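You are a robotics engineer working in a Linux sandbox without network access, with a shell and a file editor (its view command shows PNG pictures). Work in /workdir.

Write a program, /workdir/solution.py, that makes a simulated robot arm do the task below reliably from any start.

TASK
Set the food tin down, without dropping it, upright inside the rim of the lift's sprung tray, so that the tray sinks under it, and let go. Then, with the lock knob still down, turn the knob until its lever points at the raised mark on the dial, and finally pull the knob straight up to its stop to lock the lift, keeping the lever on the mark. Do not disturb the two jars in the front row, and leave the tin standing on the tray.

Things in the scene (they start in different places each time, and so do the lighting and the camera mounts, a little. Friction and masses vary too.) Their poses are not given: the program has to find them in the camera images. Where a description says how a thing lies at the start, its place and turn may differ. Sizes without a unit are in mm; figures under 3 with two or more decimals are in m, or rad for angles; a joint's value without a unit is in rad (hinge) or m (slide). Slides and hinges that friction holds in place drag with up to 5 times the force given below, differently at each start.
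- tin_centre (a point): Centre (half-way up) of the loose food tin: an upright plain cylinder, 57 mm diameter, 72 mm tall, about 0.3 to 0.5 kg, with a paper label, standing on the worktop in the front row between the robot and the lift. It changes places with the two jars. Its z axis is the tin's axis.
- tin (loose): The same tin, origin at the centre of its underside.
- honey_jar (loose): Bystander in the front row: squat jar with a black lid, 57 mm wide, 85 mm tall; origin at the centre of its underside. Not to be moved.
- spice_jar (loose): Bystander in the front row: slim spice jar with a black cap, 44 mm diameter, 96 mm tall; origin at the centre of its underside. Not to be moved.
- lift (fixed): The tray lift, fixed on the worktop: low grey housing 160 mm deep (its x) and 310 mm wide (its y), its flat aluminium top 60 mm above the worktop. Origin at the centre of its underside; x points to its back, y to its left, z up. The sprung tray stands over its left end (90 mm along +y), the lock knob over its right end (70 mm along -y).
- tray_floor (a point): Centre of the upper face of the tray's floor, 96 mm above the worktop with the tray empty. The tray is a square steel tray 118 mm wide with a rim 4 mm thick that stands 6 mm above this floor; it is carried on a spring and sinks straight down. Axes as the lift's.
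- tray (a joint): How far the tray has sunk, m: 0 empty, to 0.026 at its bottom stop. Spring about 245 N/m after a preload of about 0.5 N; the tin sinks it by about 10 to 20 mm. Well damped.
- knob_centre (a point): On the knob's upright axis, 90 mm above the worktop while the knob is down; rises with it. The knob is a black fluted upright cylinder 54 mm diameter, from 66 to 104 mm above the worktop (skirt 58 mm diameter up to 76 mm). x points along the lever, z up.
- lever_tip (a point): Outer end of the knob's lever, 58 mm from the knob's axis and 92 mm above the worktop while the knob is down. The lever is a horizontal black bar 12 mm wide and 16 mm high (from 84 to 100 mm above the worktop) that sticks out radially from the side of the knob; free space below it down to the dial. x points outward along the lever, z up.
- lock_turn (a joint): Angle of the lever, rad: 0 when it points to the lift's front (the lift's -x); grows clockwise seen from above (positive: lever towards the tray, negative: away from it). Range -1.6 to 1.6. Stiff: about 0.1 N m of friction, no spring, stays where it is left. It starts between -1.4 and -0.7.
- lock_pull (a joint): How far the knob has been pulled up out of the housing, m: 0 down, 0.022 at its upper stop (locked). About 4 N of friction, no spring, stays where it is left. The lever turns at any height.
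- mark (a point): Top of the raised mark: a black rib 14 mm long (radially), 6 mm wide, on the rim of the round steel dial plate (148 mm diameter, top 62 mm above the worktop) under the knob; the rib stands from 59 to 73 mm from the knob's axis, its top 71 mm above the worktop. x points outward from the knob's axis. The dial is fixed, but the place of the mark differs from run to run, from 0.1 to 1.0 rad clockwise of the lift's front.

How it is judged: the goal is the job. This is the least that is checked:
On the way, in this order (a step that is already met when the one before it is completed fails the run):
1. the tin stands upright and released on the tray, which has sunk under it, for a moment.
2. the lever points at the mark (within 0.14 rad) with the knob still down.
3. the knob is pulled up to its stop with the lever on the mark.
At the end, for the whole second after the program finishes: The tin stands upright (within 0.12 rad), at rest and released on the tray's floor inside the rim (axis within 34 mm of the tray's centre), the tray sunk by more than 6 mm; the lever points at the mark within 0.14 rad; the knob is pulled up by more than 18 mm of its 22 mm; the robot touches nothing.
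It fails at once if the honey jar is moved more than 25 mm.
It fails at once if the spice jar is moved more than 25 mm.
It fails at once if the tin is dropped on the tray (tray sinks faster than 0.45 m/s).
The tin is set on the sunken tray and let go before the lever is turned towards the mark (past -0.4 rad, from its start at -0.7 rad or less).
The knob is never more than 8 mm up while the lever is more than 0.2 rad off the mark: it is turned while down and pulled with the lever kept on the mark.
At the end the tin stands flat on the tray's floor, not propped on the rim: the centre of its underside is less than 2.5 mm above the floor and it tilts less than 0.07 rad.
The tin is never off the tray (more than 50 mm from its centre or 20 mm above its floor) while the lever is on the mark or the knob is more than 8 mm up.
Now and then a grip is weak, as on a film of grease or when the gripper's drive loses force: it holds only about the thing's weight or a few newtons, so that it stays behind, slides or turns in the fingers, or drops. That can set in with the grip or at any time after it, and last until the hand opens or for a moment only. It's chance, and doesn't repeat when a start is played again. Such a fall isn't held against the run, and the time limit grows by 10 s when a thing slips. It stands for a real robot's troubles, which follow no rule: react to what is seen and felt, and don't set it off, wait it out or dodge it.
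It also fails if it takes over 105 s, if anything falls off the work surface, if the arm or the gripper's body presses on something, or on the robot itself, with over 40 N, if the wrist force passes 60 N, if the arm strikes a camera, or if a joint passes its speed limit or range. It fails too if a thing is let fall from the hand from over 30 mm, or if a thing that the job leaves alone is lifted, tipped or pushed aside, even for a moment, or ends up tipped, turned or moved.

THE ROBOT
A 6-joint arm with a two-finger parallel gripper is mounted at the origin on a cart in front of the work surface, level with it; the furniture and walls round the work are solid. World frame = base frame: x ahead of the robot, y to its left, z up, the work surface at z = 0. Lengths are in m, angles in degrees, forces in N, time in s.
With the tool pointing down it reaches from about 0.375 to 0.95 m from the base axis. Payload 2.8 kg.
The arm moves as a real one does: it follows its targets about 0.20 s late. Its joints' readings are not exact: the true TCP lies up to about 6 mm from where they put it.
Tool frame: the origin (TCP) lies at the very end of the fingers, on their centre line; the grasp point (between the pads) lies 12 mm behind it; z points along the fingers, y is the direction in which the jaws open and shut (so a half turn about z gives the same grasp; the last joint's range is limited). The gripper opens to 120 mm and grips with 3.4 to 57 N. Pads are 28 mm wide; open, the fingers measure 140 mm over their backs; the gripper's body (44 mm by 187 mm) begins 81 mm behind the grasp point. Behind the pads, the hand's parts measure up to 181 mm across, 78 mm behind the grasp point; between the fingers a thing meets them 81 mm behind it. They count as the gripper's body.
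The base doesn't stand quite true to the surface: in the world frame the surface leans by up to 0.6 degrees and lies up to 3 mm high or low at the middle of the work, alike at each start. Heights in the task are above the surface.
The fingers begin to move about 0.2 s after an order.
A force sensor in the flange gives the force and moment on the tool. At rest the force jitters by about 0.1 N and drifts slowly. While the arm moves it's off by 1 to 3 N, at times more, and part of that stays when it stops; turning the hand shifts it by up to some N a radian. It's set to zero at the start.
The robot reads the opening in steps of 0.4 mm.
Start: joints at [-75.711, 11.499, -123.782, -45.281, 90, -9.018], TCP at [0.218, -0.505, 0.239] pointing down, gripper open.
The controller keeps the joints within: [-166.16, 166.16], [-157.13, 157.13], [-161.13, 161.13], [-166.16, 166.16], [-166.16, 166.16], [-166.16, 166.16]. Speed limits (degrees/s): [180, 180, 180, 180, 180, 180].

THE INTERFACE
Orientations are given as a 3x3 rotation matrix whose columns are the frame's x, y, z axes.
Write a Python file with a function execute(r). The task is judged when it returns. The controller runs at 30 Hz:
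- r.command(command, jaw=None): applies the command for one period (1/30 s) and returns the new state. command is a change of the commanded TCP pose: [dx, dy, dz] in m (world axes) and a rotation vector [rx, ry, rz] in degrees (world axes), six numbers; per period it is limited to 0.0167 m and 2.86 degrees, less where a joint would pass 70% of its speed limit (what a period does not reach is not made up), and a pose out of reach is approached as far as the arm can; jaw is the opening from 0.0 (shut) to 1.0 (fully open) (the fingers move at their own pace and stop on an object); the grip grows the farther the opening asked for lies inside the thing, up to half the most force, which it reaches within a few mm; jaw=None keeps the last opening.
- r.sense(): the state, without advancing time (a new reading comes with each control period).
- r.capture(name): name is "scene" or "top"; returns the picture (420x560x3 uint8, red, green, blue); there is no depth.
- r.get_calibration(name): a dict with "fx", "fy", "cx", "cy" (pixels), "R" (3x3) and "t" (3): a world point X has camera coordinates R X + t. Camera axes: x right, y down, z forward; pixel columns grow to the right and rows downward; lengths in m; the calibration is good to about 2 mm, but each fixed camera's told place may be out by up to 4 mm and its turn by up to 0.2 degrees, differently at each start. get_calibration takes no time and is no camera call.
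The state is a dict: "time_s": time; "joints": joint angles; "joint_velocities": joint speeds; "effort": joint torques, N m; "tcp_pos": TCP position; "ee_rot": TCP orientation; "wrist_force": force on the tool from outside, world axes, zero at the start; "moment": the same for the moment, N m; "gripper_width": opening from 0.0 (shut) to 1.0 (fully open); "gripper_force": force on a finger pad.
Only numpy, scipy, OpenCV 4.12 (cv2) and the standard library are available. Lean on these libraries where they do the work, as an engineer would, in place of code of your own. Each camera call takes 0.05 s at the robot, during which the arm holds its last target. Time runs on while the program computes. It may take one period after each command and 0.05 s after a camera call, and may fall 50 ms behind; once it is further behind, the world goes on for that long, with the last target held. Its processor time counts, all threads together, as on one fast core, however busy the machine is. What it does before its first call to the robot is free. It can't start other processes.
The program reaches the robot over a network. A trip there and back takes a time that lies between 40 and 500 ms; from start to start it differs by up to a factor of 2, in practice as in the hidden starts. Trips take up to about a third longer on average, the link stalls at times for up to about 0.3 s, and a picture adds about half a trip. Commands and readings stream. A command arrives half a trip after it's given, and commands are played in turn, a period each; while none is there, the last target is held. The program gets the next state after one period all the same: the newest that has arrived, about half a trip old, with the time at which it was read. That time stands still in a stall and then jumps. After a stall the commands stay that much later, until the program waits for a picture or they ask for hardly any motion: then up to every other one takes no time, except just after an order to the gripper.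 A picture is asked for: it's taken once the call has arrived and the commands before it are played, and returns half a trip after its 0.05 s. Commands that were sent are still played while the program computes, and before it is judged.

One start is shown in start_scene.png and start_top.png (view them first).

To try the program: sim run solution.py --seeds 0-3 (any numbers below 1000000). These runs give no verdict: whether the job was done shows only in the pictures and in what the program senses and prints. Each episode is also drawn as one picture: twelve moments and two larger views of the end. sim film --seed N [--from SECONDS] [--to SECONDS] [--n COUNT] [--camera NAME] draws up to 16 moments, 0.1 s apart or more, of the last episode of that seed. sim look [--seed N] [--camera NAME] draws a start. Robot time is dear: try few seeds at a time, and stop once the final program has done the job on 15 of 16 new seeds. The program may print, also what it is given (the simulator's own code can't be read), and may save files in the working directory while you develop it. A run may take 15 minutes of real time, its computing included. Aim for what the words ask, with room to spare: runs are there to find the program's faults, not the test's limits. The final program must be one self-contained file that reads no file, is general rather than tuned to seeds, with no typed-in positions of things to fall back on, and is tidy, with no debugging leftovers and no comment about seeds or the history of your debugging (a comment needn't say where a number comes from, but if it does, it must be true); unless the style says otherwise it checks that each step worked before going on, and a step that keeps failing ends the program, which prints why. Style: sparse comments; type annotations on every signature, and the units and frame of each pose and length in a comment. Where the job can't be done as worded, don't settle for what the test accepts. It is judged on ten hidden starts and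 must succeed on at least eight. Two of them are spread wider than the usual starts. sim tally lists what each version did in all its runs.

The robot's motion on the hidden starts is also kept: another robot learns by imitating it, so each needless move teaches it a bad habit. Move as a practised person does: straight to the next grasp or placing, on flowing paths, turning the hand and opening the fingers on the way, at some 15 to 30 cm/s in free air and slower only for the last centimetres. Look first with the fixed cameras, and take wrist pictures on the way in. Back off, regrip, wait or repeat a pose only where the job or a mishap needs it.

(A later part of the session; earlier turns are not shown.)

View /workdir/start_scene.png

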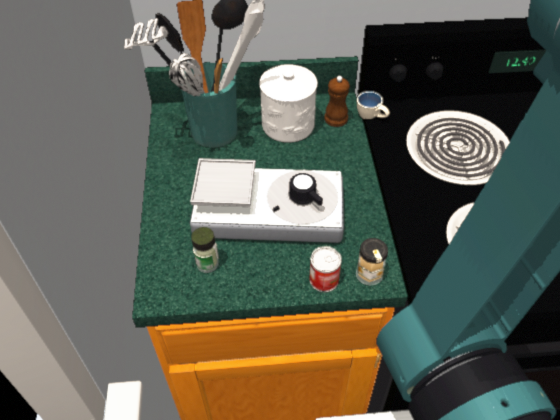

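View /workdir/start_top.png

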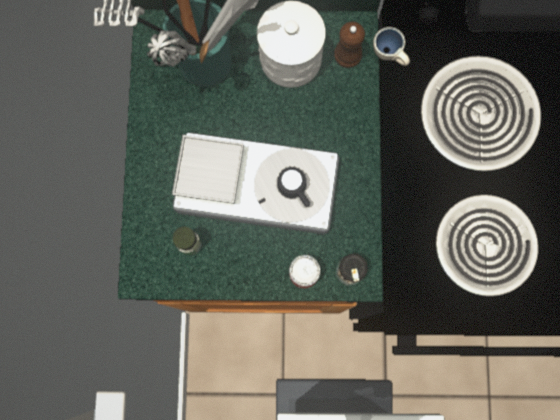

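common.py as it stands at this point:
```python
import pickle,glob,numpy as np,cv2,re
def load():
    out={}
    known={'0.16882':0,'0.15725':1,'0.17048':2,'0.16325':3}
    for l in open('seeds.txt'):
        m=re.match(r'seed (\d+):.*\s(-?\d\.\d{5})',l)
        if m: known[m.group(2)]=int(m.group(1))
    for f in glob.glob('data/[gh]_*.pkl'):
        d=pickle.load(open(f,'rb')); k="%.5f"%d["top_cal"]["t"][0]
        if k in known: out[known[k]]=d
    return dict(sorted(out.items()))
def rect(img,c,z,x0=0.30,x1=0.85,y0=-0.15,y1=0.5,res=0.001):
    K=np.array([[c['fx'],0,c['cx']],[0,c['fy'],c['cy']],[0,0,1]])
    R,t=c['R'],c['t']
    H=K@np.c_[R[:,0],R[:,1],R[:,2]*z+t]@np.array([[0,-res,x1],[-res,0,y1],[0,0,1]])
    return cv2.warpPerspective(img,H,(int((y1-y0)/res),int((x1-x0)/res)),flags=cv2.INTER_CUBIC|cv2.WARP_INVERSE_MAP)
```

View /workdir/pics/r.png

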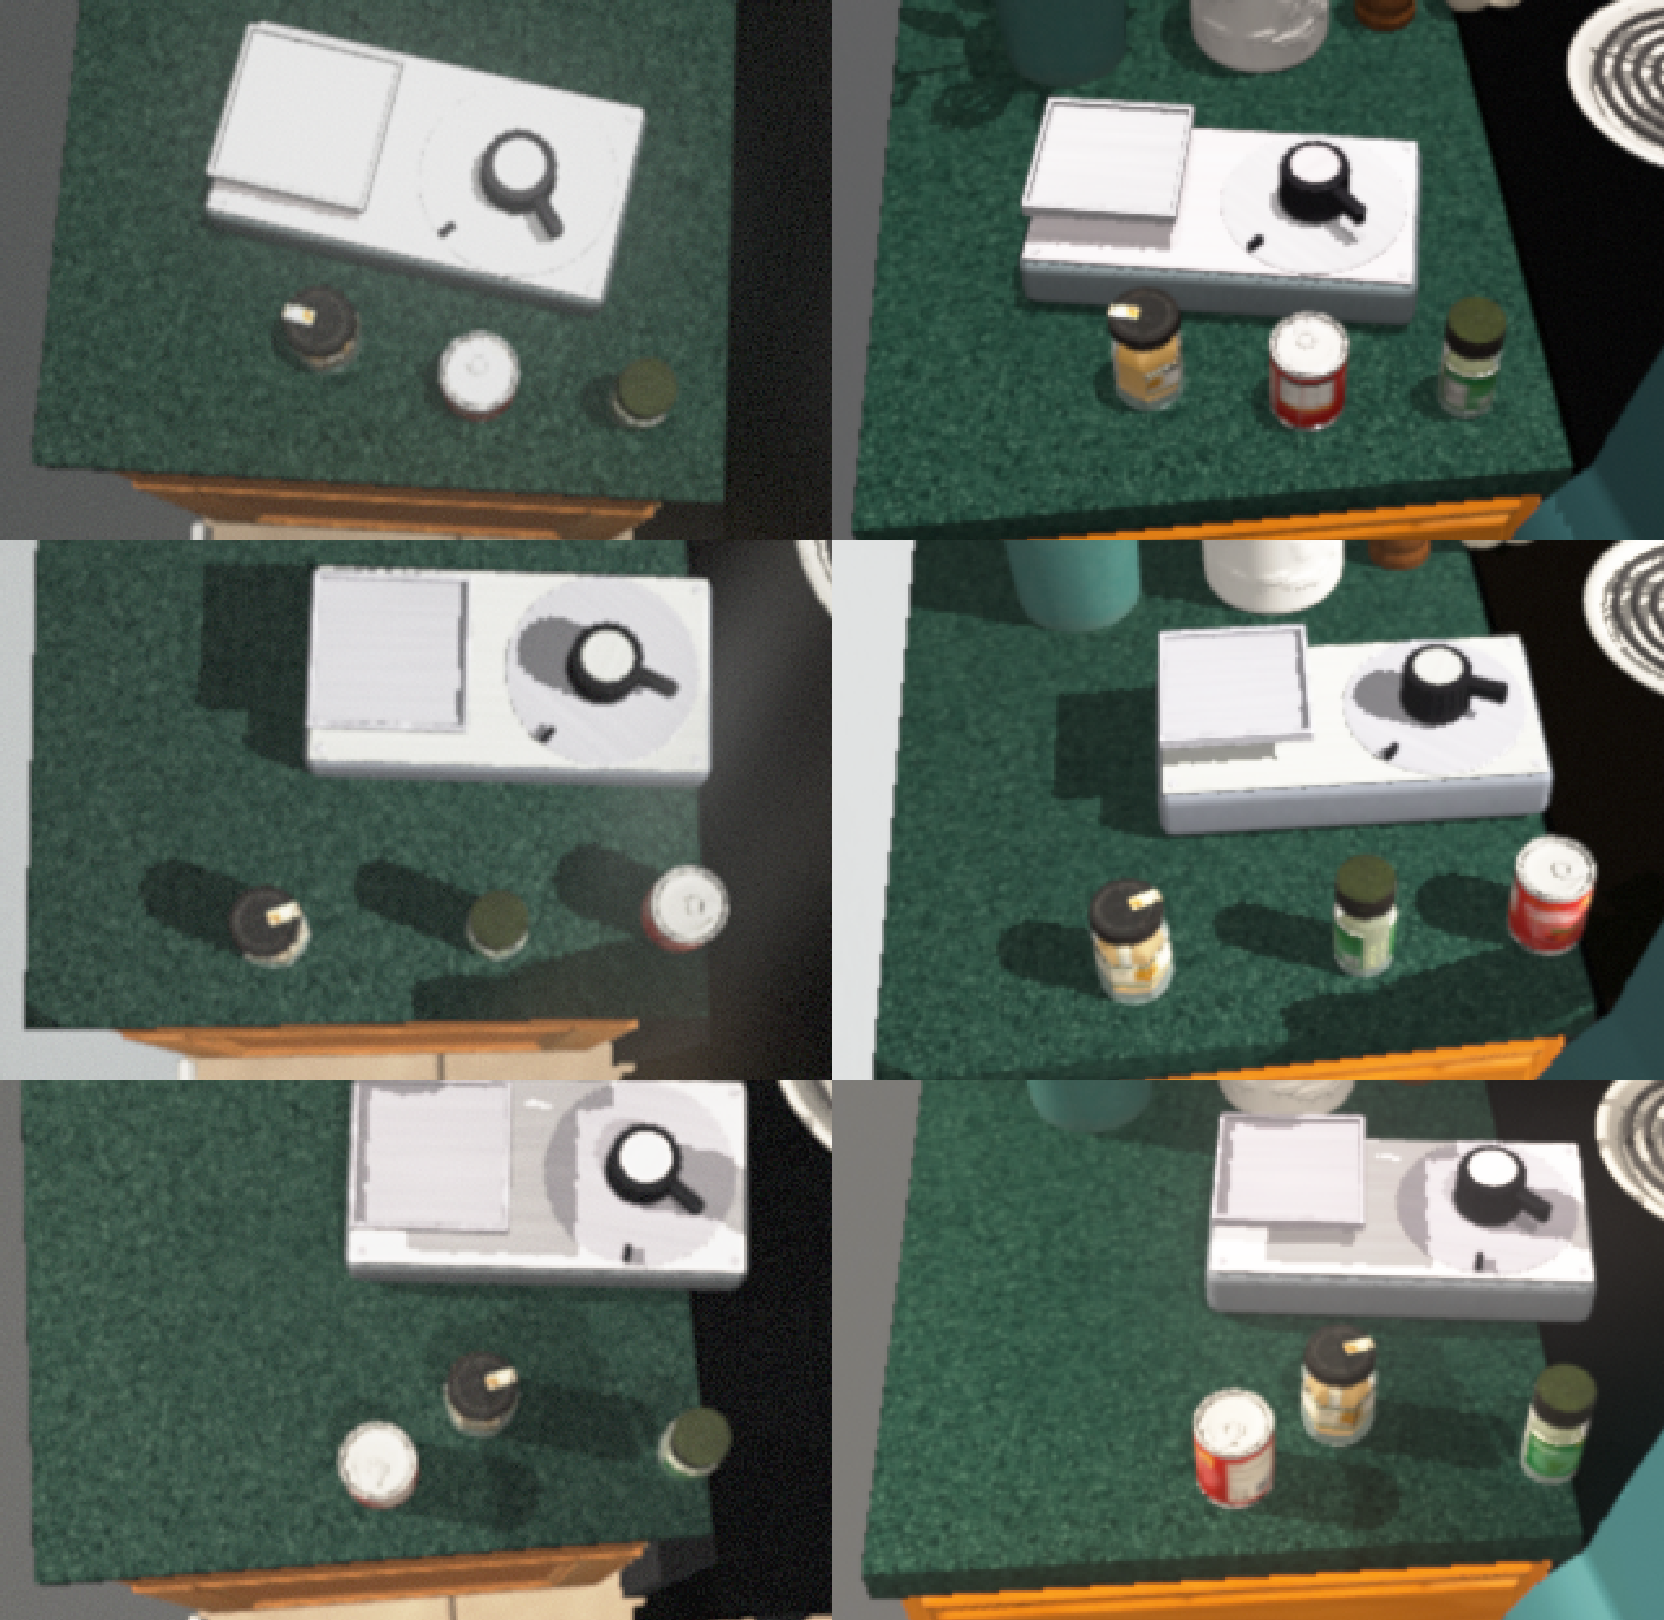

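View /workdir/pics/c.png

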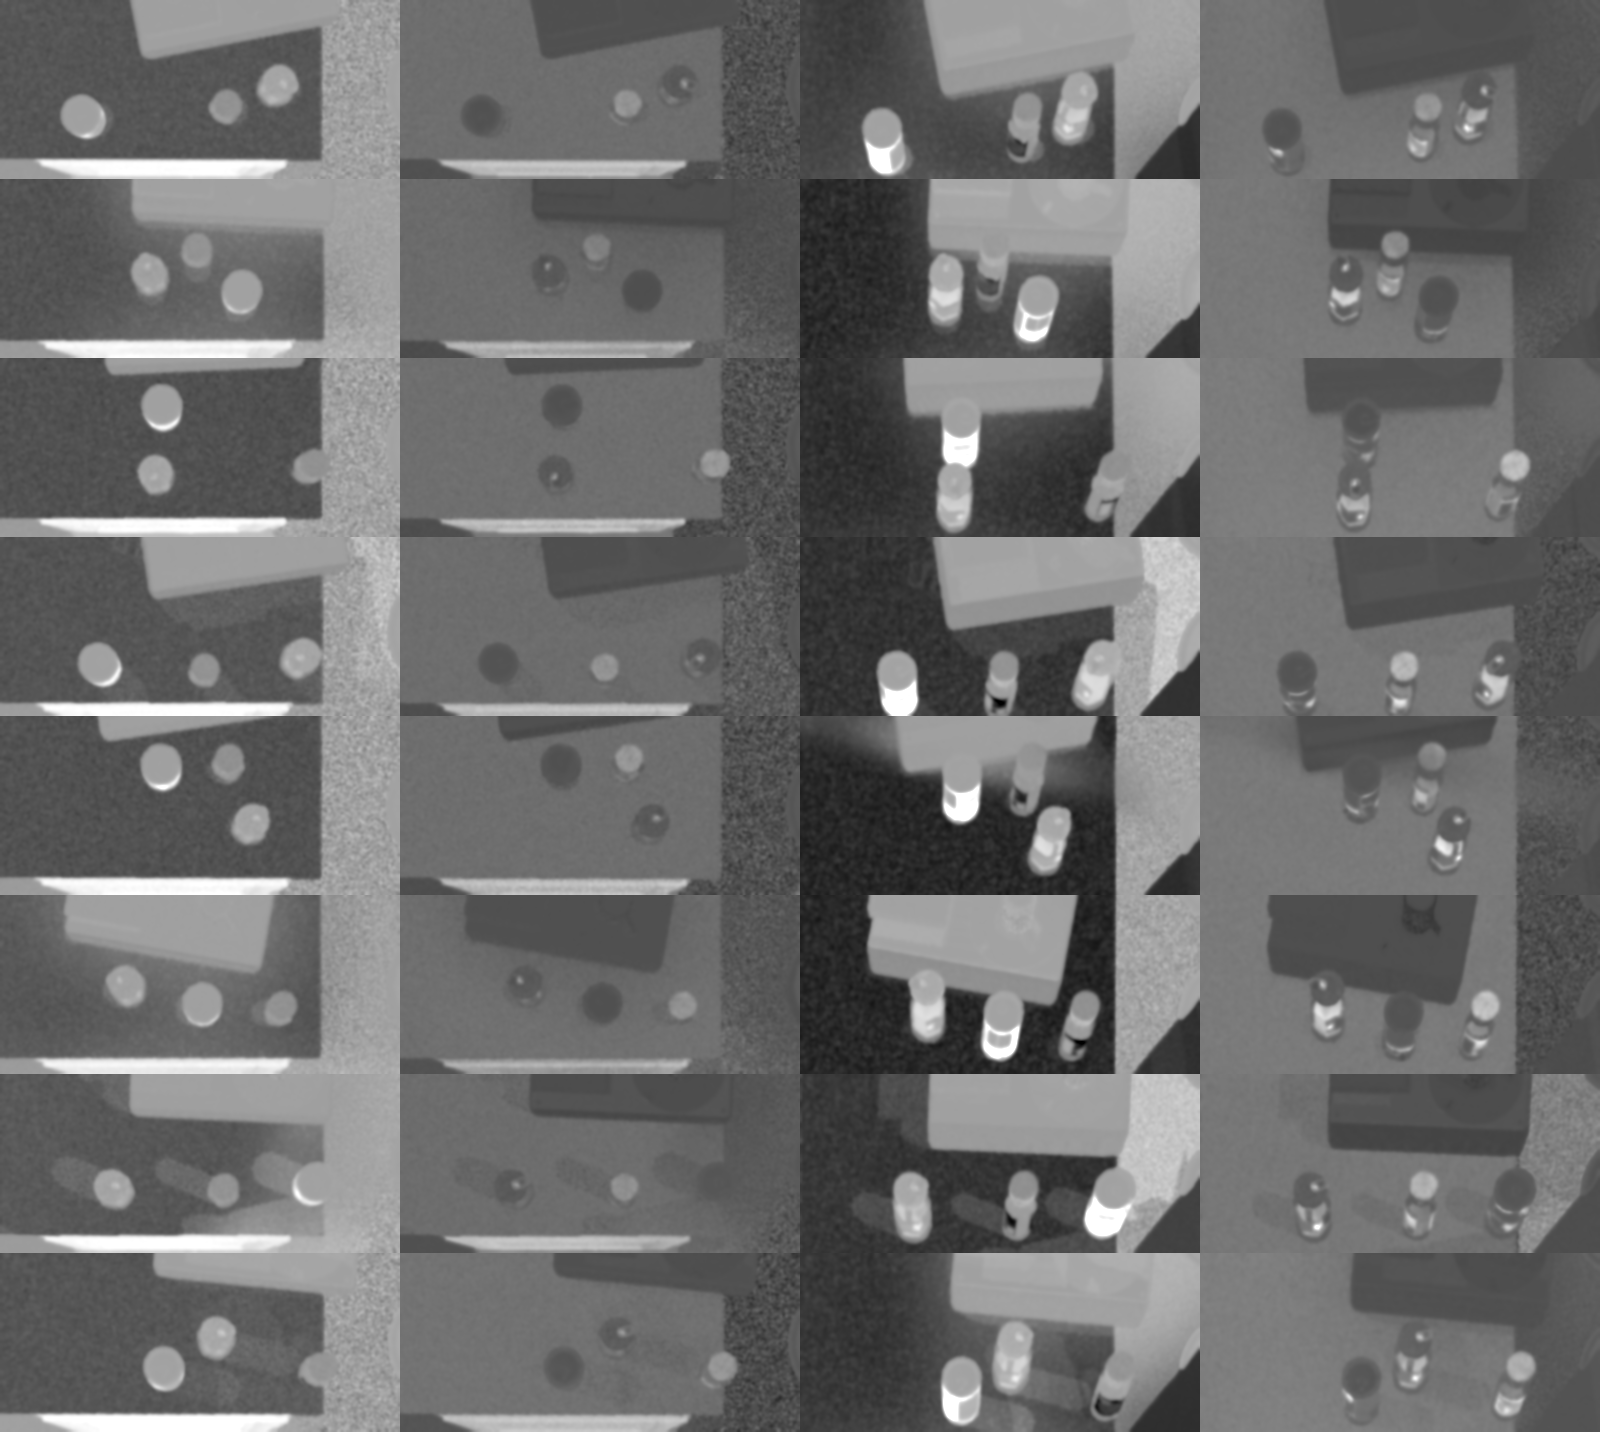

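```bash
cd /workdir; cat > vis.py <<'E'
from __future__ import annotations

from dataclasses import dataclass
from typing import Any, Callable

import cv2
import numpy as np
from scipy.interpolate import CubicSpline
from scipy.ndimage import gaussian_filter1d, map_coordinates
from scipy.optimize import least_squares
from scipy.spatial.transform import Rotation

cv2.setNumThreads(1)
Array = np.ndarray

# Sizes and heights above the worktop, m.
TIN_R, TIN_H = 0.0285, 0.072
HONEY_R, HONEY_H = 0.0285, 0.085
SPICE_R, SPICE_H = 0.022, 0.096
HOUSING_H, HOUSING_HALF = 0.060, np.array([0.080, 0.155])
TRAY_Z, TRAY_Y, KNOB_Y = 0.096, 0.090, -0.070  # y: along the lift's own y axis
KNOB_TOP, CAP_R, LEVER_Z, MARK_Z, PULL = 0.104, 0.020, 0.092, 0.067, 0.022
SEARCH = (0.33, 0.80, -0.20, 0.45)  # world x and y limits of the searched area, m


class Failure(Exception):
    """A step that cannot be completed."""


def unit(angle: float | Array) -> Array:
    return np.stack([np.cos(angle), np.sin(angle)], axis=-1)


def wrap(angle: float | Array, period: float = 2 * np.pi) -> float | Array:
    return (angle + period / 2) % period - period / 2


class View:
    """A calibrated picture, read out on horizontal planes (world frame, m)."""

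    CELL = 0.002

    def __init__(self, image: Array, calibration: dict[str, Any]) -> None:
        c = calibration
        k = np.array([[c["fx"], 0, c["cx"]], [0, c["fy"], c["cy"]], [0, 0, 1]])
        self.matrix = k @ np.column_stack([c["R"], c["t"]])
        self.eye = -np.asarray(c["R"]).T @ np.asarray(c["t"])
        self.rgb = image.astype(np.float32)
        self.grey = self.rgb.mean(axis=2)

    def homography(self, z: float) -> Array:
        m = self.matrix
        return np.column_stack([m[:, 0], m[:, 1], m[:, 2] * z + m[:, 3]])

    def sample(self, xy: Array, z: float, layer: Array | None = None) -> Array:
        h = self.homography(z)
        p = xy @ h[:, :2].T + h[:, 2]
        rows_cols = [p[..., 1] / p[..., 2], p[..., 0] / p[..., 2]]
        return map_coordinates(self.grey if layer is None else layer, rows_cols, order=1, mode="nearest")

    def plan(self, layer: Array, z: float) -> Array:
        """The searched area at height z: rows along x, columns along y."""
        x0, x1, y0, y1 = SEARCH
        grid = np.array([[0, self.CELL, x0], [self.CELL, 0, y0], [0, 0, 1]])
        size = (round((y1 - y0) / self.CELL), round((x1 - x0) / self.CELL))
        return cv2.warpPerspective(layer, self.homography(z) @ grid, size,
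                                   flags=cv2.INTER_LINEAR | cv2.WARP_INVERSE_MAP, borderMode=cv2.BORDER_REPLICATE)

    def log_ratio(self, a: int, b: int) -> Array:
        smooth = cv2.GaussianBlur(self.rgb, (0, 0), 0.8) + 15
        return np.log(smooth[..., a] / smooth[..., b])


def plan_points() -> Array:
    x0, x1, y0, y1 = SEARCH
    x = x0 + View.CELL * np.arange(round((x1 - x0) / View.CELL))
    y = y0 + View.CELL * np.arange(round((y1 - y0) / View.CELL))
    return np.stack(np.meshgrid(x, y, indexing="ij"), axis=-1)


PLAN_XY = plan_points()


def ring_mean(plan: Array, inner: float, outer: float) -> Array:
    n = int(outer / View.CELL) + 1
    radius = np.hypot(*np.mgrid[-n:n + 1, -n:n + 1]) * View.CELL
    kernel = ((radius >= inner) & (radius <= outer)).astype(np.float32)
    return cv2.filter2D(plan, -1, kernel / kernel.sum(), borderType=cv2.BORDER_REPLICATE)


def peak(score: Array, allowed: Array | bool = True) -> tuple[Array, float]:
    score = np.where(allowed, score, -np.inf)
    index = np.unravel_index(np.argmax(score), score.shape)
    return PLAN_XY[index].copy(), float(score[index])


def distance_from(xy: Array) -> Array:
    return np.linalg.norm(PLAN_XY - xy, axis=-1)


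def fit_bright_disc(view: View, xy: Array, z: float, radius: float) -> tuple[Array, float]:
    """Centre and radius of a bright disc near xy at height z (world, m)."""
    rays = unit(np.linspace(0, 2 * np.pi, 48, endpoint=False))
    for reach in (0.008, 0.004):
        radii = radius + np.arange(-reach, reach, 0.00025)
        profile = view.sample(xy + rays[:, None] * radii[:, None], z)
        fall = gaussian_filter1d(profile, 4, axis=1, order=1, mode="nearest")
        edge = xy + rays * radii[fall.argmin(axis=1)][:, None]
        fit = least_squares(lambda p: np.linalg.norm(edge - p[:2], axis=1) - p[2], [*xy, radius],
                            loss="cauchy", f_scale=0.0007, x_scale=0.001)
        xy = fit.x[:2]
    return xy, float(fit.x[2])


def knob_score(view: View, z: float) -> Array:
    grey = view.plan(view.grey, z)
    ring = ring_mean(grey, 0.022, 0.026)
    return np.minimum(ring_mean(grey, 0, 0.018), ring_mean(grey, 0.036, 0.060)) - ring


def lid_score(view: View, z: float) -> Array:
    grey = view.plan(view.rgb.min(axis=2), z)
    return ring_mean(grey, 0, TIN_R - 0.002) - ring_mean(grey, TIN_R + 0.002, TIN_R + 0.010)


def dark_bar(view: View, axis: Array, z: float, radii: Array, half_width: float, angles: Array) -> tuple[float, float]:
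    """World bearing (rad) of a dark radial bar round axis (world, m), and its contrast with its flanks."""
    along, across = unit(angles)[:, None, None], unit(angles + np.pi / 2)[:, None, None]

    def strip(offsets: Array) -> Array:
        points = axis + along * radii[:, None, None] + across * offsets[:, None]
        return np.log(view.sample(points, z) + 20).mean(axis=(1, 2))

    flank = half_width + np.array([0.004, 0.006, 0.008])
    contrast = (strip(flank) + strip(-flank)) / 2 - strip(np.linspace(-half_width, half_width, 7))
    contrast = gaussian_filter1d(contrast, 2, mode="nearest")
    best = int(contrast.argmax())
    return float(angles[best]), float(contrast[best])


def fit_lift_yaw(view: View, knob: Array) -> tuple[float, float]:
    """World yaw of the lift (rad) from the outline of its bright top, and that outline's contrast."""
    hx, hy = HOUSING_HALF
    ys, xs = np.linspace(-hy + 0.015, hy - 0.015, 30), np.linspace(-hx + 0.015, hx - 0.015, 12)
    edge = np.array([(-hx, y) for y in ys] + [(hx, y) for y in ys if y < 0.02] + [(x, -hy) for x in xs]) - (0, KNOB_Y)
    normal = np.array([(-1, 0) for _ in ys] + [(1, 0) for y in ys if y < 0.02] + [(0, -1) for _ in xs])
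    yaws = np.arange(-0.8, 0.8, 0.005)
    axes = np.stack([unit(yaws), unit(yaws + np.pi / 2)], axis=1)
    contrast = sum(view.sample(knob + (edge - d * normal) @ axes, HOUSING_H)
                   - view.sample(knob + (edge + d * normal) @ axes, HOUSING_H) for d in (0.002, 0.004)).mean(axis=1) / 2
    best = int(contrast.argmax())
    return float(yaws[best]), float(contrast[best])


def find_jars(top: View, scene: View, allowed: Array) -> list[tuple[Array, float]]:
    def blob(view: View, layer: Array, z: float, radius: float) -> Array:
        plan = view.plan(layer, z)
        return ring_mean(plan, 0, radius) - ring_mean(plan, radius + 0.004, radius + 0.014)

    olive = sum(blob(v, v.log_ratio(1, 2) + 0.3 * v.log_ratio(0, 1), SPICE_H, SPICE_R) for v in (top, scene))
    dull = top.plan(top.grey, SPICE_H)
    spice, s1 = peak(olive, allowed & (ring_mean(dull, 0, 0.015) < 130))
    warm = blob(top, top.log_ratio(0, 1), HONEY_H, HONEY_R) + blob(scene, scene.log_ratio(0, 2), HONEY_H / 2, HONEY_R)
    honey, s2 = peak(warm, allowed & (distance_from(spice) > 0.045))
    return [(honey, s2), (spice, s1)]
E
cat > tv.py <<'E'
from common import *
from vis import *
import time
D=load();tiles=[]
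for s,d in D.items():
    t0=time.process_time()
    T,S=(View(d[n][0],d[n+'_cal']) for n in ('top','scene'))
    k,ks=peak(knob_score(T,KNOB_TOP))
    kt,rt=fit_bright_disc(T,k,KNOB_TOP,CAP_R)
    k2,ks2=peak(knob_score(S,KNOB_TOP),distance_from(k)<0.025)
    kc,rc=fit_bright_disc(S,k2,KNOB_TOP,CAP_R)
    yaw,yc=fit_lift_yaw(T,kt);yaw2,_=fit_lift_yaw(S,kc)
    A=np.pi+yaw
    lv=[dark_bar(v,c,LEVER_Z,np.linspace(.04,.055,6),.006,A+np.arange(0.3,1.8,.005)) for v,c in ((T,kt),(S,kc))]
    mk=[dark_bar(v,c,MARK_Z,np.linspace(.061,.071,6),.003,A+np.arange(-1.35,.25,.005)) for v,c in ((T,kt),(S,kc))]
    loc=(PLAN_XY-kt)@np.stack([unit(yaw),unit(yaw+np.pi/2)]).T+(0,KNOB_Y)
    free=(np.abs(loc)>HOUSING_HALF+0.015).any(-1)&(loc[...,0]<0.04)
    t,ts=peak(lid_score(T,TIN_H),free)
    tt,trt=fit_bright_disc(T,t,TIN_H,TIN_R)
    tc,trc=fit_bright_disc(S,tt+kc-kt,TIN_H,TIN_R)
    J=find_jars(T,S,free&(distance_from(tt)>0.045))
    f=lambda a:np.round(np.array(a)*1000,1)
    print(s,'k',f(kt),f(kc-kt),f([rt,rc]),int(ks),'yaw %.3f %.3f %d'%(yaw,yaw2-yaw,yc),'lev %.2f %.3f (%.1f %.1f)'%(A-lv[0][0],lv[1][0]-lv[0][0],lv[0][1],lv[1][1]),'mk %.2f %.3f (%.1f %.1f)'%(A-mk[0][0],mk[1][0]-mk[0][0],mk[0][1],mk[1][1]),'tin',f(tt),f(tc-tt),f([trt,trc]),int(ts),'J %.2f %.2f'%(J[0][1],J[1][1]),'d',f([np.linalg.norm(j[0]-tt) for j in J]),'%.2f'%(time.process_time()-t0))
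    im=rect(d['top'][0],d['top_cal'],0.085,x0=.33,x1=.78,y0=-.15,y1=.45,res=0.0015)[...,::-1].copy()
    P=lambda p:(int((.45-p[1])/.0015),int((.78-p[0])/.0015))
    cv2.circle(im,P(tt),19,(0,0,255));cv2.circle(im,P(J[0][0]),19,(0,255,255));cv2.circle(im,P(J[1][0]),15,(0,255,0))
    cv2.circle(im,P(kt+0.16*unit(yaw+np.pi/2)),4,(255,0,0))
    cv2.line(im,P(kt),P(kt+.08*unit(lv[0][0])),(0,0,255));cv2.line(im,P(kt),P(kt+.08*unit(mk[0][0])),(255,0,0))
    tiles.append(im)
cv2.imwrite('pics/r.png',np.vstack([np.hstack(tiles[i:i+4]) for i in range(0,24,4)]))
E
python3 tv.py
```

View /workdir/pics/r.png

```text
0 k [646.6  34.3] [-8.1 -0.9] [19.7 19.6] 147 yaw 0.170 0.095 79 lev -0.77 0.025 (1.0 0.8) mk 0.62 0.000 (0.7 0.7) tin [430.2 331.2] [-9. -1.] [29.1 29. ] 163 J 0.53 0.35 d [298.3  76.2] 0.12
1 k [664.  167.6] [ 2.1 -3.1] [19.3 19.5] 134 yaw 0.145 0.110 61 lev -1.09 -0.005 (0.8 1.1) mk 0.59 0.005 (0.7 0.9) tin [445.6  43.8] [ 2.2 -3. ] [29.1 29.1] 158 J 0.72 0.45 d [242.4  88.6] 0.12
2 k [605.   25.6] [-8.2  4.9] [19.6 19.6] 147 yaw -0.185 0.090 76 lev -1.08 -0.020 (0.9 0.9) mk 0.91 0.000 (0.8 1.2) tin [439.  -18.2] [-7.4  5.4] [29.4 29.2] 172 J 0.57 0.44 d [300.3 152.6] 0.12
3 k [606.8  14.1] [1.8 3.3] [19.5 19.6] 132 yaw 0.015 0.000 81 lev -0.70 0.030 (0.9 1.1) mk 0.83 0.015 (0.6 1.0) tin [463.7  87.6] [0.1 3.7] [29.3 29.1] 171 J 0.68 0.49 d [208.  116.9] 0.12
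4 k [577.8  99.8] [2.8 0.9] [19.3 19.5] 157 yaw -0.195 0.095 71 lev -0.93 0.040 (0.9 0.8) mk 0.81 0.025 (0.7 0.8) tin [430.7  99.4] [ 1.6 -0.1] [29. 29.] 171 J 0.63 0.44 d [ 95.3 208.6] 0.11
5 k [590.3 153.5] [2.5 1.6] [19.3 19.6] 157 yaw -0.110 0.100 70 lev -1.21 0.020 (0.9 1.3) mk 0.93 0.015 (0.6 1.1) tin [425.6 135.6] [2.4 1.1] [29.2 29.1] 168 J 0.84 0.51 d [127.6 151.7] 0.12
6 k [624.9  27.7] [2.9 2.3] [19.2 19.5] 125 yaw -0.075 0.010 65 lev -1.33 0.010 (0.6 0.8) mk 0.67 0.005 (0.6 0.8) tin [436.4  86.5] [1.8 2.9] [29.2 29.1] 153 J 0.64 0.30 d [144.4  94.4] 0.12
7 k [682.8  74.5] [-8.8  0.4] [19.6 19.6] 136 yaw 0.015 -0.005 73 lev -1.23 0.035 (0.8 0.4) mk 0.83 0.000 (0.7 0.8) tin [534.2 208.4] [-7.4  0. ] [29.2 28.8] 172 J 0.60 0.49 d [110.7 247.9] 0.12
8 k [596.7  10. ] [6.2 0.9] [19.4 19.6] 156 yaw -0.070 0.015 78 lev -1.04 0.045 (1.0 0.8) mk 0.77 0.005 (0.6 0.8) tin [435.3 -17. ] [5.6 0.8] [29.3 29.2] 172 J 0.78 0.37 d [297.  127.1] 0.11
9 k [656.1  24.2] [-7.2  1.8] [19.3 19.7] 135 yaw 0.090 0.000 76 lev -0.86 -0.005 (0.7 1.2) mk 0.15 -0.005 (0.6 0.8) tin [536.9 333.5] [-9.   2.3] [29.1 29.2] 164 J 0.62 0.48 d [355.  269.3] 0.11
10 k [637.6  16.2] [ 1.9 -0.1] [19.7 19.8] 134 yaw -0.165 0.015 80 lev -0.80 0.025 (0.8 0.7) mk 0.22 0.005 (0.6 0.6) tin [516.2 215.8] [-0.6  0.9] [28.9 29. ] 145 J 0.61 0.35 d [102.5 205.4] 0.11
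11 k [633.7  17. ] [-0.6  1.3] [19.6 19.6] 144 yaw 0.210 -0.085 59 lev -1.10 0.020 (0.9 1.1) mk 0.97 -0.005 (0.7 1.0) tin [414.2 305.8] [-2.1  1.1] [29. 29.] 160 J 0.69 0.46 d [303.8 162.1] 0.12
12 k [691.6  92.8] [-0.4 -3.4] [19.4 19.7] 153 yaw 0.120 0.005 68 lev -0.98 0.030 (0.9 1.2) mk 0.38 0.000 (0.6 0.6) tin [532.2 209.8] [-1.6 -3.2] [29.2 29. ] 167 J 0.71 0.32 d [170.4 103.8] 0.11
13 k [610.1  43. ] [-5.8  0.5] [19.5 19.6] 123 yaw -0.210 -0.005 70 lev -0.90 0.080 (0.7 1.2) mk 0.90 -0.015 (0.5 1.1) tin [435.8 120.4] [-3.6  0.3] [29.2 29.2] 155 J 0.61 0.46 d [187.7 148.6] 0.12
14 k [650.1  36.6] [ 2.2 -1.2] [19.5 19.4] 143 yaw 0.125 0.100 67 lev -0.78 0.010 (0.9 0.6) mk 0.34 -0.005 (0.7 0.5) tin [471.7 174.3] [ 0.3 -0.7] [29. 29.] 156 J 0.62 0.35 d [134.6 160.6] 0.11
15 k [589.5 126.2] [-2.5 -4.4] [19.1 19.4] 124 yaw -0.210 0.005 61 lev -0.76 0.020 (0.6 1.1) mk 0.65 0.005 (0.5 1.1) tin [442.3 146.7] [-2.8 -3.8] [28.9 29.1] 149 J 0.74 0.47 d [113.9 121.1] 0.12
16 k [622.3  35.6] [0.3 5.8] [19.4 19.5] 152 yaw -0.085 -0.005 83 lev -1.21 0.000 (0.8 1.2) mk 0.20 -0.005 (0.6 0.8) tin [466.8 155.3] [0.8 6. ] [29.2 29. ] 170 J 0.67 0.49 d [171.7 109.2] 0.11
17 k [634.6  10.4] [3.5 2.2] [19.3 19.6] 117 yaw -0.085 0.005 66 lev -1.02 0.030 (0.6 1.1) mk 0.41 0.000 (0.5 0.8) tin [411.7 207.4] [2.5 1.7] [29.2 29.1] 149 J 0.76 0.46 d [114.4 205. ] 0.12
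18 k [583.2 164.7] [-2.5 -5.4] [19.5 19.5] 150 yaw -0.190 -0.005 68 lev -0.98 -0.005 (0.9 0.6) mk 0.45 0.000 (0.7 0.8) tin [407.3 114.7] [-3. -5.] [29.  28.9] 159 J 0.63 0.39 d [181.3 102.9] 0.11
19 k [616.4  71.8] [-7.4 -3.8] [19.6 19.6] 147 yaw -0.200 0.005 72 lev -1.33 0.040 (0.9 1.1) mk 0.49 0.010 (0.6 1.0) tin [490.1 205.5] [-8.2 -3.4] [28.9 29. ] 154 J 0.67 0.50 d [ 45.1 232.9] 0.12
20 k [622.1  29.9] [0.2 0.9] [19.5 19.6] 135 yaw -0.070 0.000 63 lev -1.19 0.015 (0.8 1.1) mk 0.66 0.005 (0.7 1.0) tin [440.7 -28. ] [0.2 1.2] [29.2 29.6] 140 J 0.58 0.43 d [310.5 144.5] 0.11
21 k [570.7 154. ] [ 0.6 -2.6] [19.3 19.7] 112 yaw 0.095 0.005 71 lev -0.76 0.010 (0.5 1.3) mk 0.85 0.005 (0.5 1.0) tin [443.9 -19.9] [ 0.6 -2.7] [29.4 29.6] 181 J 0.67 0.44 d [158.4 345. ] 0.11
22 k [626.4  26.8] [-8.9  3.5] [19.4 19.4] 159 yaw -0.145 0.100 76 lev -1.24 0.040 (1.0 0.7) mk 0.84 0.005 (0.7 0.7) tin [413.3 113.8] [-7.5  3.1] [29.2 28.8] 166 J 0.57 0.41 d [132.9 142.2] 0.11
23 k [640.3  -9.9] [-4.2  3.1] [19.9 19.7] 140 yaw -0.125 0.000 82 lev -0.87 0.040 (0.9 0.6) mk 0.12 0.000 (0.6 0.6) tin [432.  205.9] [-4.9  2.4] [29.1 29.2] 158 J 0.52 0.45 d [ 85.8 236. ] 0.11
```

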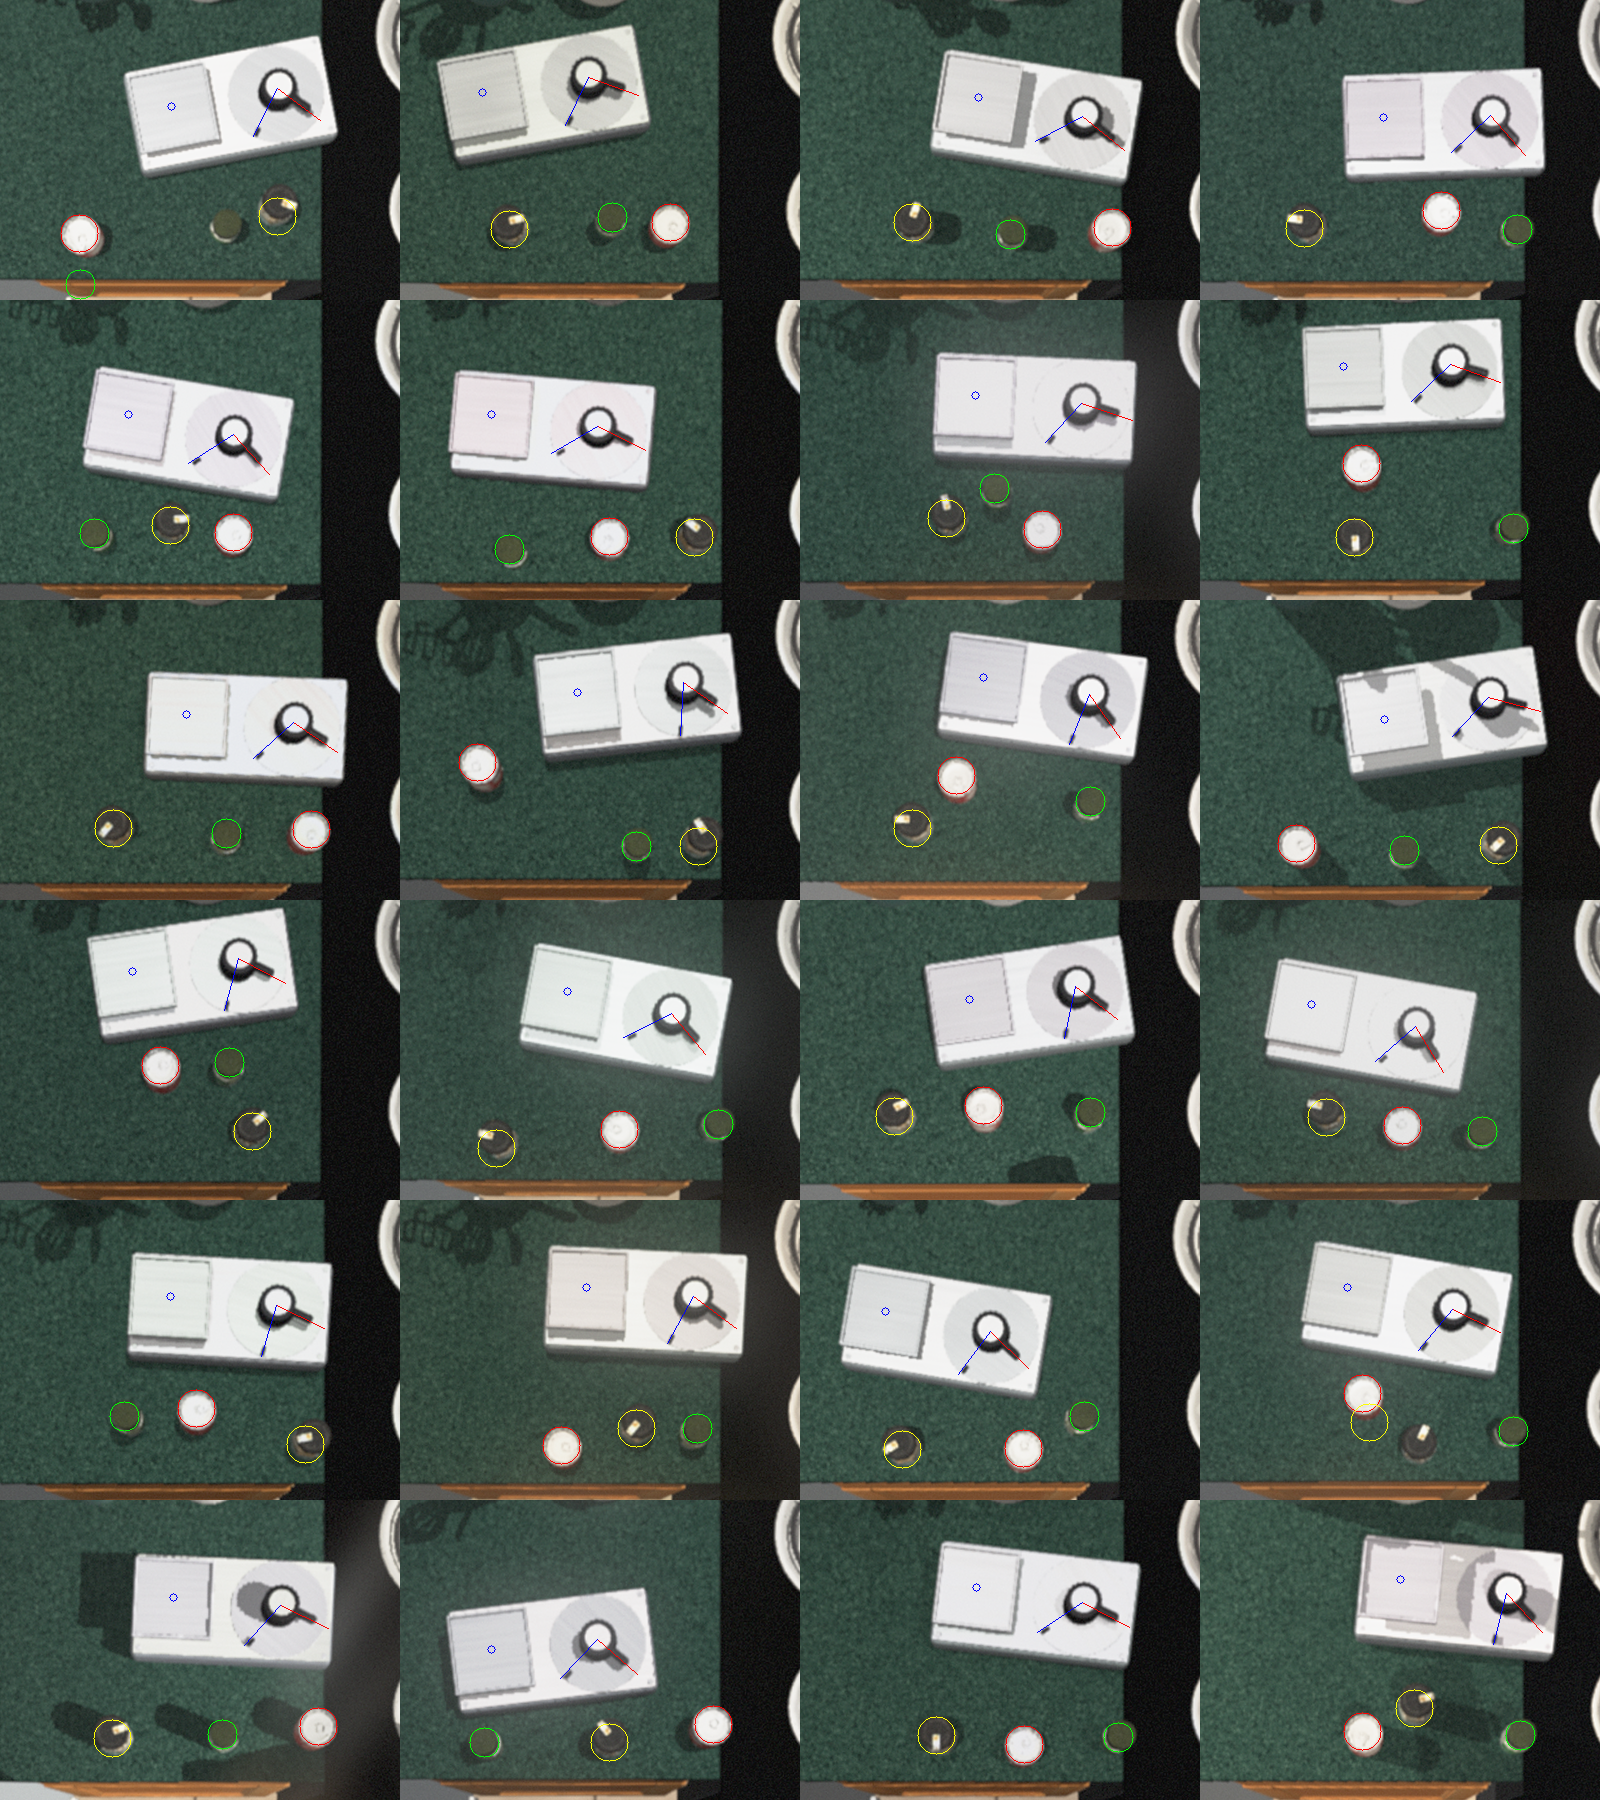

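```bash
cd /workdir; cat > t2.py <<'E'
from common import *
from vis import *
D=load();acc={}
for s,d in D.items():
    T,S=(View(d[n][0],d[n+'_cal']) for n in ('top','scene'))
    k,ks=peak(knob_score(T,KNOB_TOP))
    kt,rt=fit_bright_disc(T,k,KNOB_TOP,CAP_R)
    kc,_=fit_bright_disc(S,peak(knob_score(S,KNOB_TOP),distance_from(k)<0.025)[0],KNOB_TOP,CAP_R)
    g=T.plan(T.grey,0.06)
    m=(g>135).astype(np.uint8); n,l,st,_=cv2.connectedComponentsWithStats(m)
    i=np.argmax(np.bincount(l[(distance_from(kt)<0.07)&(l>0)]))
    (c,wh,a)=cv2.minAreaRect(np.argwhere(l==i).astype(np.float32))
    yaw=wrap(np.radians(a),np.pi/2); c=np.array(c)*.002+(SEARCH[0],SEARCH[2])
    ax=np.stack([unit(yaw),unit(yaw+np.pi/2)])
    print(s,round(yaw,3),np.round(np.array(wh)*2),np.round(ax@(kt-c)*1000,1))
    G=np.stack(np.meshgrid(np.arange(.12,-.12,-.0005),np.arange(.26,-.12,-.0005),indexing='ij'),-1)
    for nm,v,kk in(('t',T,kt),('s',S,kc)):
        for z in (0.06,0.102): acc.setdefault((nm,z),[]).append(v.sample(kk+G@ax,z))
o=[np.mean(v,0) for v in acc.values()]
im=cv2.cvtColor(np.vstack([np.hstack(o[:2]),np.hstack(o[2:])]).astype(np.uint8),cv2.COLOR_GRAY2BGR)
for oy in (0,480):
  cv2.rectangle(im,(520-450,oy+240-160),(520+170,oy+240+160),(0,0,255))
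  cv2.rectangle(im,(760+200-118,oy+240-118),(760+200+118,oy+240+118),(0,0,255))
cv2.imwrite('pics/r.png',im)
E
python3 t2.py
cat > exp1.py <<'E'
from vis import *
E
cat vis.py > exp1.py; cat >> exp1.py <<'E'
import pickle
def execute(r):
    log=[];pics=[]
    cal={n:r.get_calibration(n) for n in ('top','scene')}
    T,S=(View(r.capture(n),cal[n]) for n in ('top','scene'))
    k,ks=peak(knob_score(T,KNOB_TOP)); kt,_=fit_bright_disc(T,k,KNOB_TOP,CAP_R)
    kc,_=fit_bright_disc(S,peak(knob_score(S,KNOB_TOP),distance_from(k)<0.025)[0],KNOB_TOP,CAP_R)
    knob=(kt+kc)/2
    lev=dark_bar(T,kt,LEVER_Z,np.linspace(.04,.055,6),.006,np.pi+np.arange(0.3,1.8,.005))[0]
    mk=dark_bar(T,kt,MARK_Z,np.linspace(.061,.071,6),.003,np.pi+np.arange(-1.35,.25,.005))[0]
    cur=np.array([0.218,-0.505,0.239,np.radians(-66.693)])
    def step(p,jaw=None,tag=''):
        nonlocal cur
        d=p-cur; cur=p.copy()
        s=r.command([*d[:3],0,0,np.degrees(d[3])],jaw); log.append((tag,cur.copy(),jaw,s)); return s
    def mv(p,T,jaw=None,tag='',polar=False):
        a=cur.copy();p=np.array(p,float);n=int(T*30)
        for i in range(1,n+1):
            u=i/n;u=u*u*(3-2*u);q=a+(p-a)*u
            if polar:
                q[:2]=(np.hypot(*a[:2])*(1-u)+np.hypot(*p[:2])*u)*unit(np.arctan2(a[1],a[0])*(1-u)+u*np.arctan2(p[1],p[0]))
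            step(q,jaw,tag)
    def hold(T,jaw=None,tag='hold'):
        for i in range(int(T*30)): s=step(cur,jaw,tag)
        return s
    def snap(tag): pics.append((tag,r.sense(),{n:r.capture(n) for n in cal}))
    def rep(tag,s): print(tag,'t%.2f'%s['time_s'],np.round((s['tcp_pos']-cur[:3])*1000,1),'F',np.round(s['wrist_force'],1),'M',np.round(s['moment'],2),'w %.1f'%(s['gripper_width']*120),round(s['gripper_force'],1),np.round(s['ee_rot'][:,2],4))
    rep('start',hold(0.5))
    mv([*knob,0.2,lev-np.pi],3.5,0.75,'go',True); s=hold(1.2);rep('above',s); snap('above')
    off=s['tcp_pos']-cur[:3]
    mv([*(knob-off[:2]),0.080-off[2],lev-np.pi],1.5,None,'down'); rep('down',hold(1.2)); snap('down')
    rep('grip',hold(2,0.3,'grip'));snap('grip')
    y=unit(cur[3]+np.pi/2)
    p0=cur.copy()
    for d in (2,-2,0):
        mv(p0+np.r_[y*d/1000,0,0],0.3,None,'y'); rep('y%d'%d,hold(1))
    p=p0.copy();p[3]=(mk+lev)/2-np.pi
    mv(p,1.2,None,'turn');rep('half',hold(1));snap('half')
    p[3]=mk-np.pi
    mv(p,1.2,None,'turn');rep('turn',hold(1));snap('turn')
    for i in range(90):
        s=step(cur+[0,0,0.0004,0],None,'pull')
        if s['wrist_force'][2]<-30:break
    rep('pull',hold(1));snap('pull')
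    rep('open',hold(1.2,0.75,'open'))
    mv(cur+[0,0,0.08,0],1);rep('up',hold(1));snap('up')
    pickle.dump((log,pics,cal,kt,kc,lev,mk),open('/workdir/data/exp1.pkl','wb'))
E
sim run exp1.py --seeds 3
```

View /workdir/pics/r.png

```text
0 0.192 [157. 306.] [  2.1 -70.6]
1 0.179 [154. 305.] [  1.2 -70.5]
2 -0.163 [306. 156.] [  1.9 -71.2]
3 0.038 [155. 304.] [  1.4 -69.9]
4 -0.169 [308. 156.] [  1.8 -71. ]
5 -0.086 [308. 154.] [  1.2 -71.3]
6 -0.044 [306. 155.] [  1.1 -70.4]
7 0.042 [155. 305.] [  1.6 -70.4]
8 -0.042 [303. 154.] [  1.3 -70. ]
9 0.114 [153. 304.] [  0.4 -69.7]
10 -0.139 [305. 157.] [  2.  -70.2]
11 0.15 [153. 304.] [  0.4 -70.7]
12 0.149 [154. 303.] [  1.4 -70.1]
13 -0.185 [308. 157.] [  1.7 -70.9]
14 0.149 [157. 304.] [  3.1 -69.7]
15 -0.18 [309. 154.] [  1.1 -72.1]
16 -0.055 [305. 155.] [  1.1 -70.1]
17 -0.051 [303. 155.] [  1.1 -69.9]
18 -0.165 [309. 156.] [  2.  -72.2]
19 -0.172 [307. 156.] [  1.5 -71.1]
20 -0.045 [306. 159.] [  2.8 -69.4]
21 0.124 [155. 308.] [  0.7 -71.1]
22 -0.118 [306. 156.] [  1.6 -70.8]
23 -0.096 [306. 156.] [  1.2 -70.5]
seed 3: ran (32.64 s)
  peaks (forces smoothed over 0.04 s; joint_speed as a share of its limit): {'wrist_N': 58.41, 'joint_speed': 0.29}
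  printed:
    start t1.12 [-1.6  4.6 -7. ] F [ 0.6 -0.8 -1.3] M [-0.02 -0.01  0.  ] w 120.0 0.0 [-0.004   0.0155 -0.9999]
    above t5.82 [-0.4 -0.1 -0.5] F [-0.6 -1.  -0.4] M [-0.03  0.02 -0.  ] w 90.1 0.0 [ 0.e+00 -1.e-04 -1.e+00]
    down t9.28 [-0.2  0.1 -0.4] F [-1.9 -0.4 -0.5] M [-0.02  0.03  0.  ] w 90.1 0.0 [ 3.e-04 -1.e-04 -1.e+00]
    grip t12.02 [-1.6  2.1 -1. ] F [-10.4   3.3   9. ] M [0.91 1.89 0.2 ] w 53.4 28.5 [-0.0014  0.0054 -1.    ]
    y2 t14.06 [-0.5  0.5 -0.9] F [-4.9  3.   5.5] M [0.79 0.68 0.23] w 53.4 28.5 [ 3.0e-04  5.2e-03 -1.0e+00]
    y-2 t15.37 [-3.1  3.5 -0.9] F [-4.8  2.9  5.7] M [0.77 0.69 0.22] w 53.4 28.5 [ 4.0e-04  5.2e-03 -1.0e+00]
    y0 t16.67 [-1.8  2.  -0.9] F [-4.7  3.1  5.7] M [0.76 0.69 0.21] w 53.4 28.5 [ 4.0e-04  5.2e-03 -1.0e+00]
    half t18.88 [-1.3 -1.  -0.8] F [ 7.7 -5.  -5.9] M [-1.17 -1.83  0.24] w 53.4 28.5 [ 6.0e-04 -3.4e-03 -1.0e+00]
    turn t21.82 [-2.2 -3.7 -0.9] F [-3.3 -9.6  5.3] M [-2.11  0.81  0.26] w 53.4 28.5 [-0.0017 -0.0131 -0.9999]
    pull t26.51 [ -5.6  -2.5 -11.6] F [ 35.8  -9.5 -46.3] M [-2.25 -7.36 -0.25] w 53.4 27.8 [-0.0163 -0.0071 -0.9998]
    open t28.46 [-0.5  0.3 -0.6] F [ 0.   0.4 -0.6] M [0.02 0.   0.01] w 90.1 0.0 [-1.e-04  2.e-04 -1.e+00]
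    up t30.46 [-0.4  0.2 -0.6] F [ 0.2 -0.8 -0.5] M [-0.    0.01  0.  ] w 90.1 0.0 [-2.e-04  2.e-04 -1.e+00]
seed 3 drawn, picture: /workdir/pics/film_25_3.png
1 run
```

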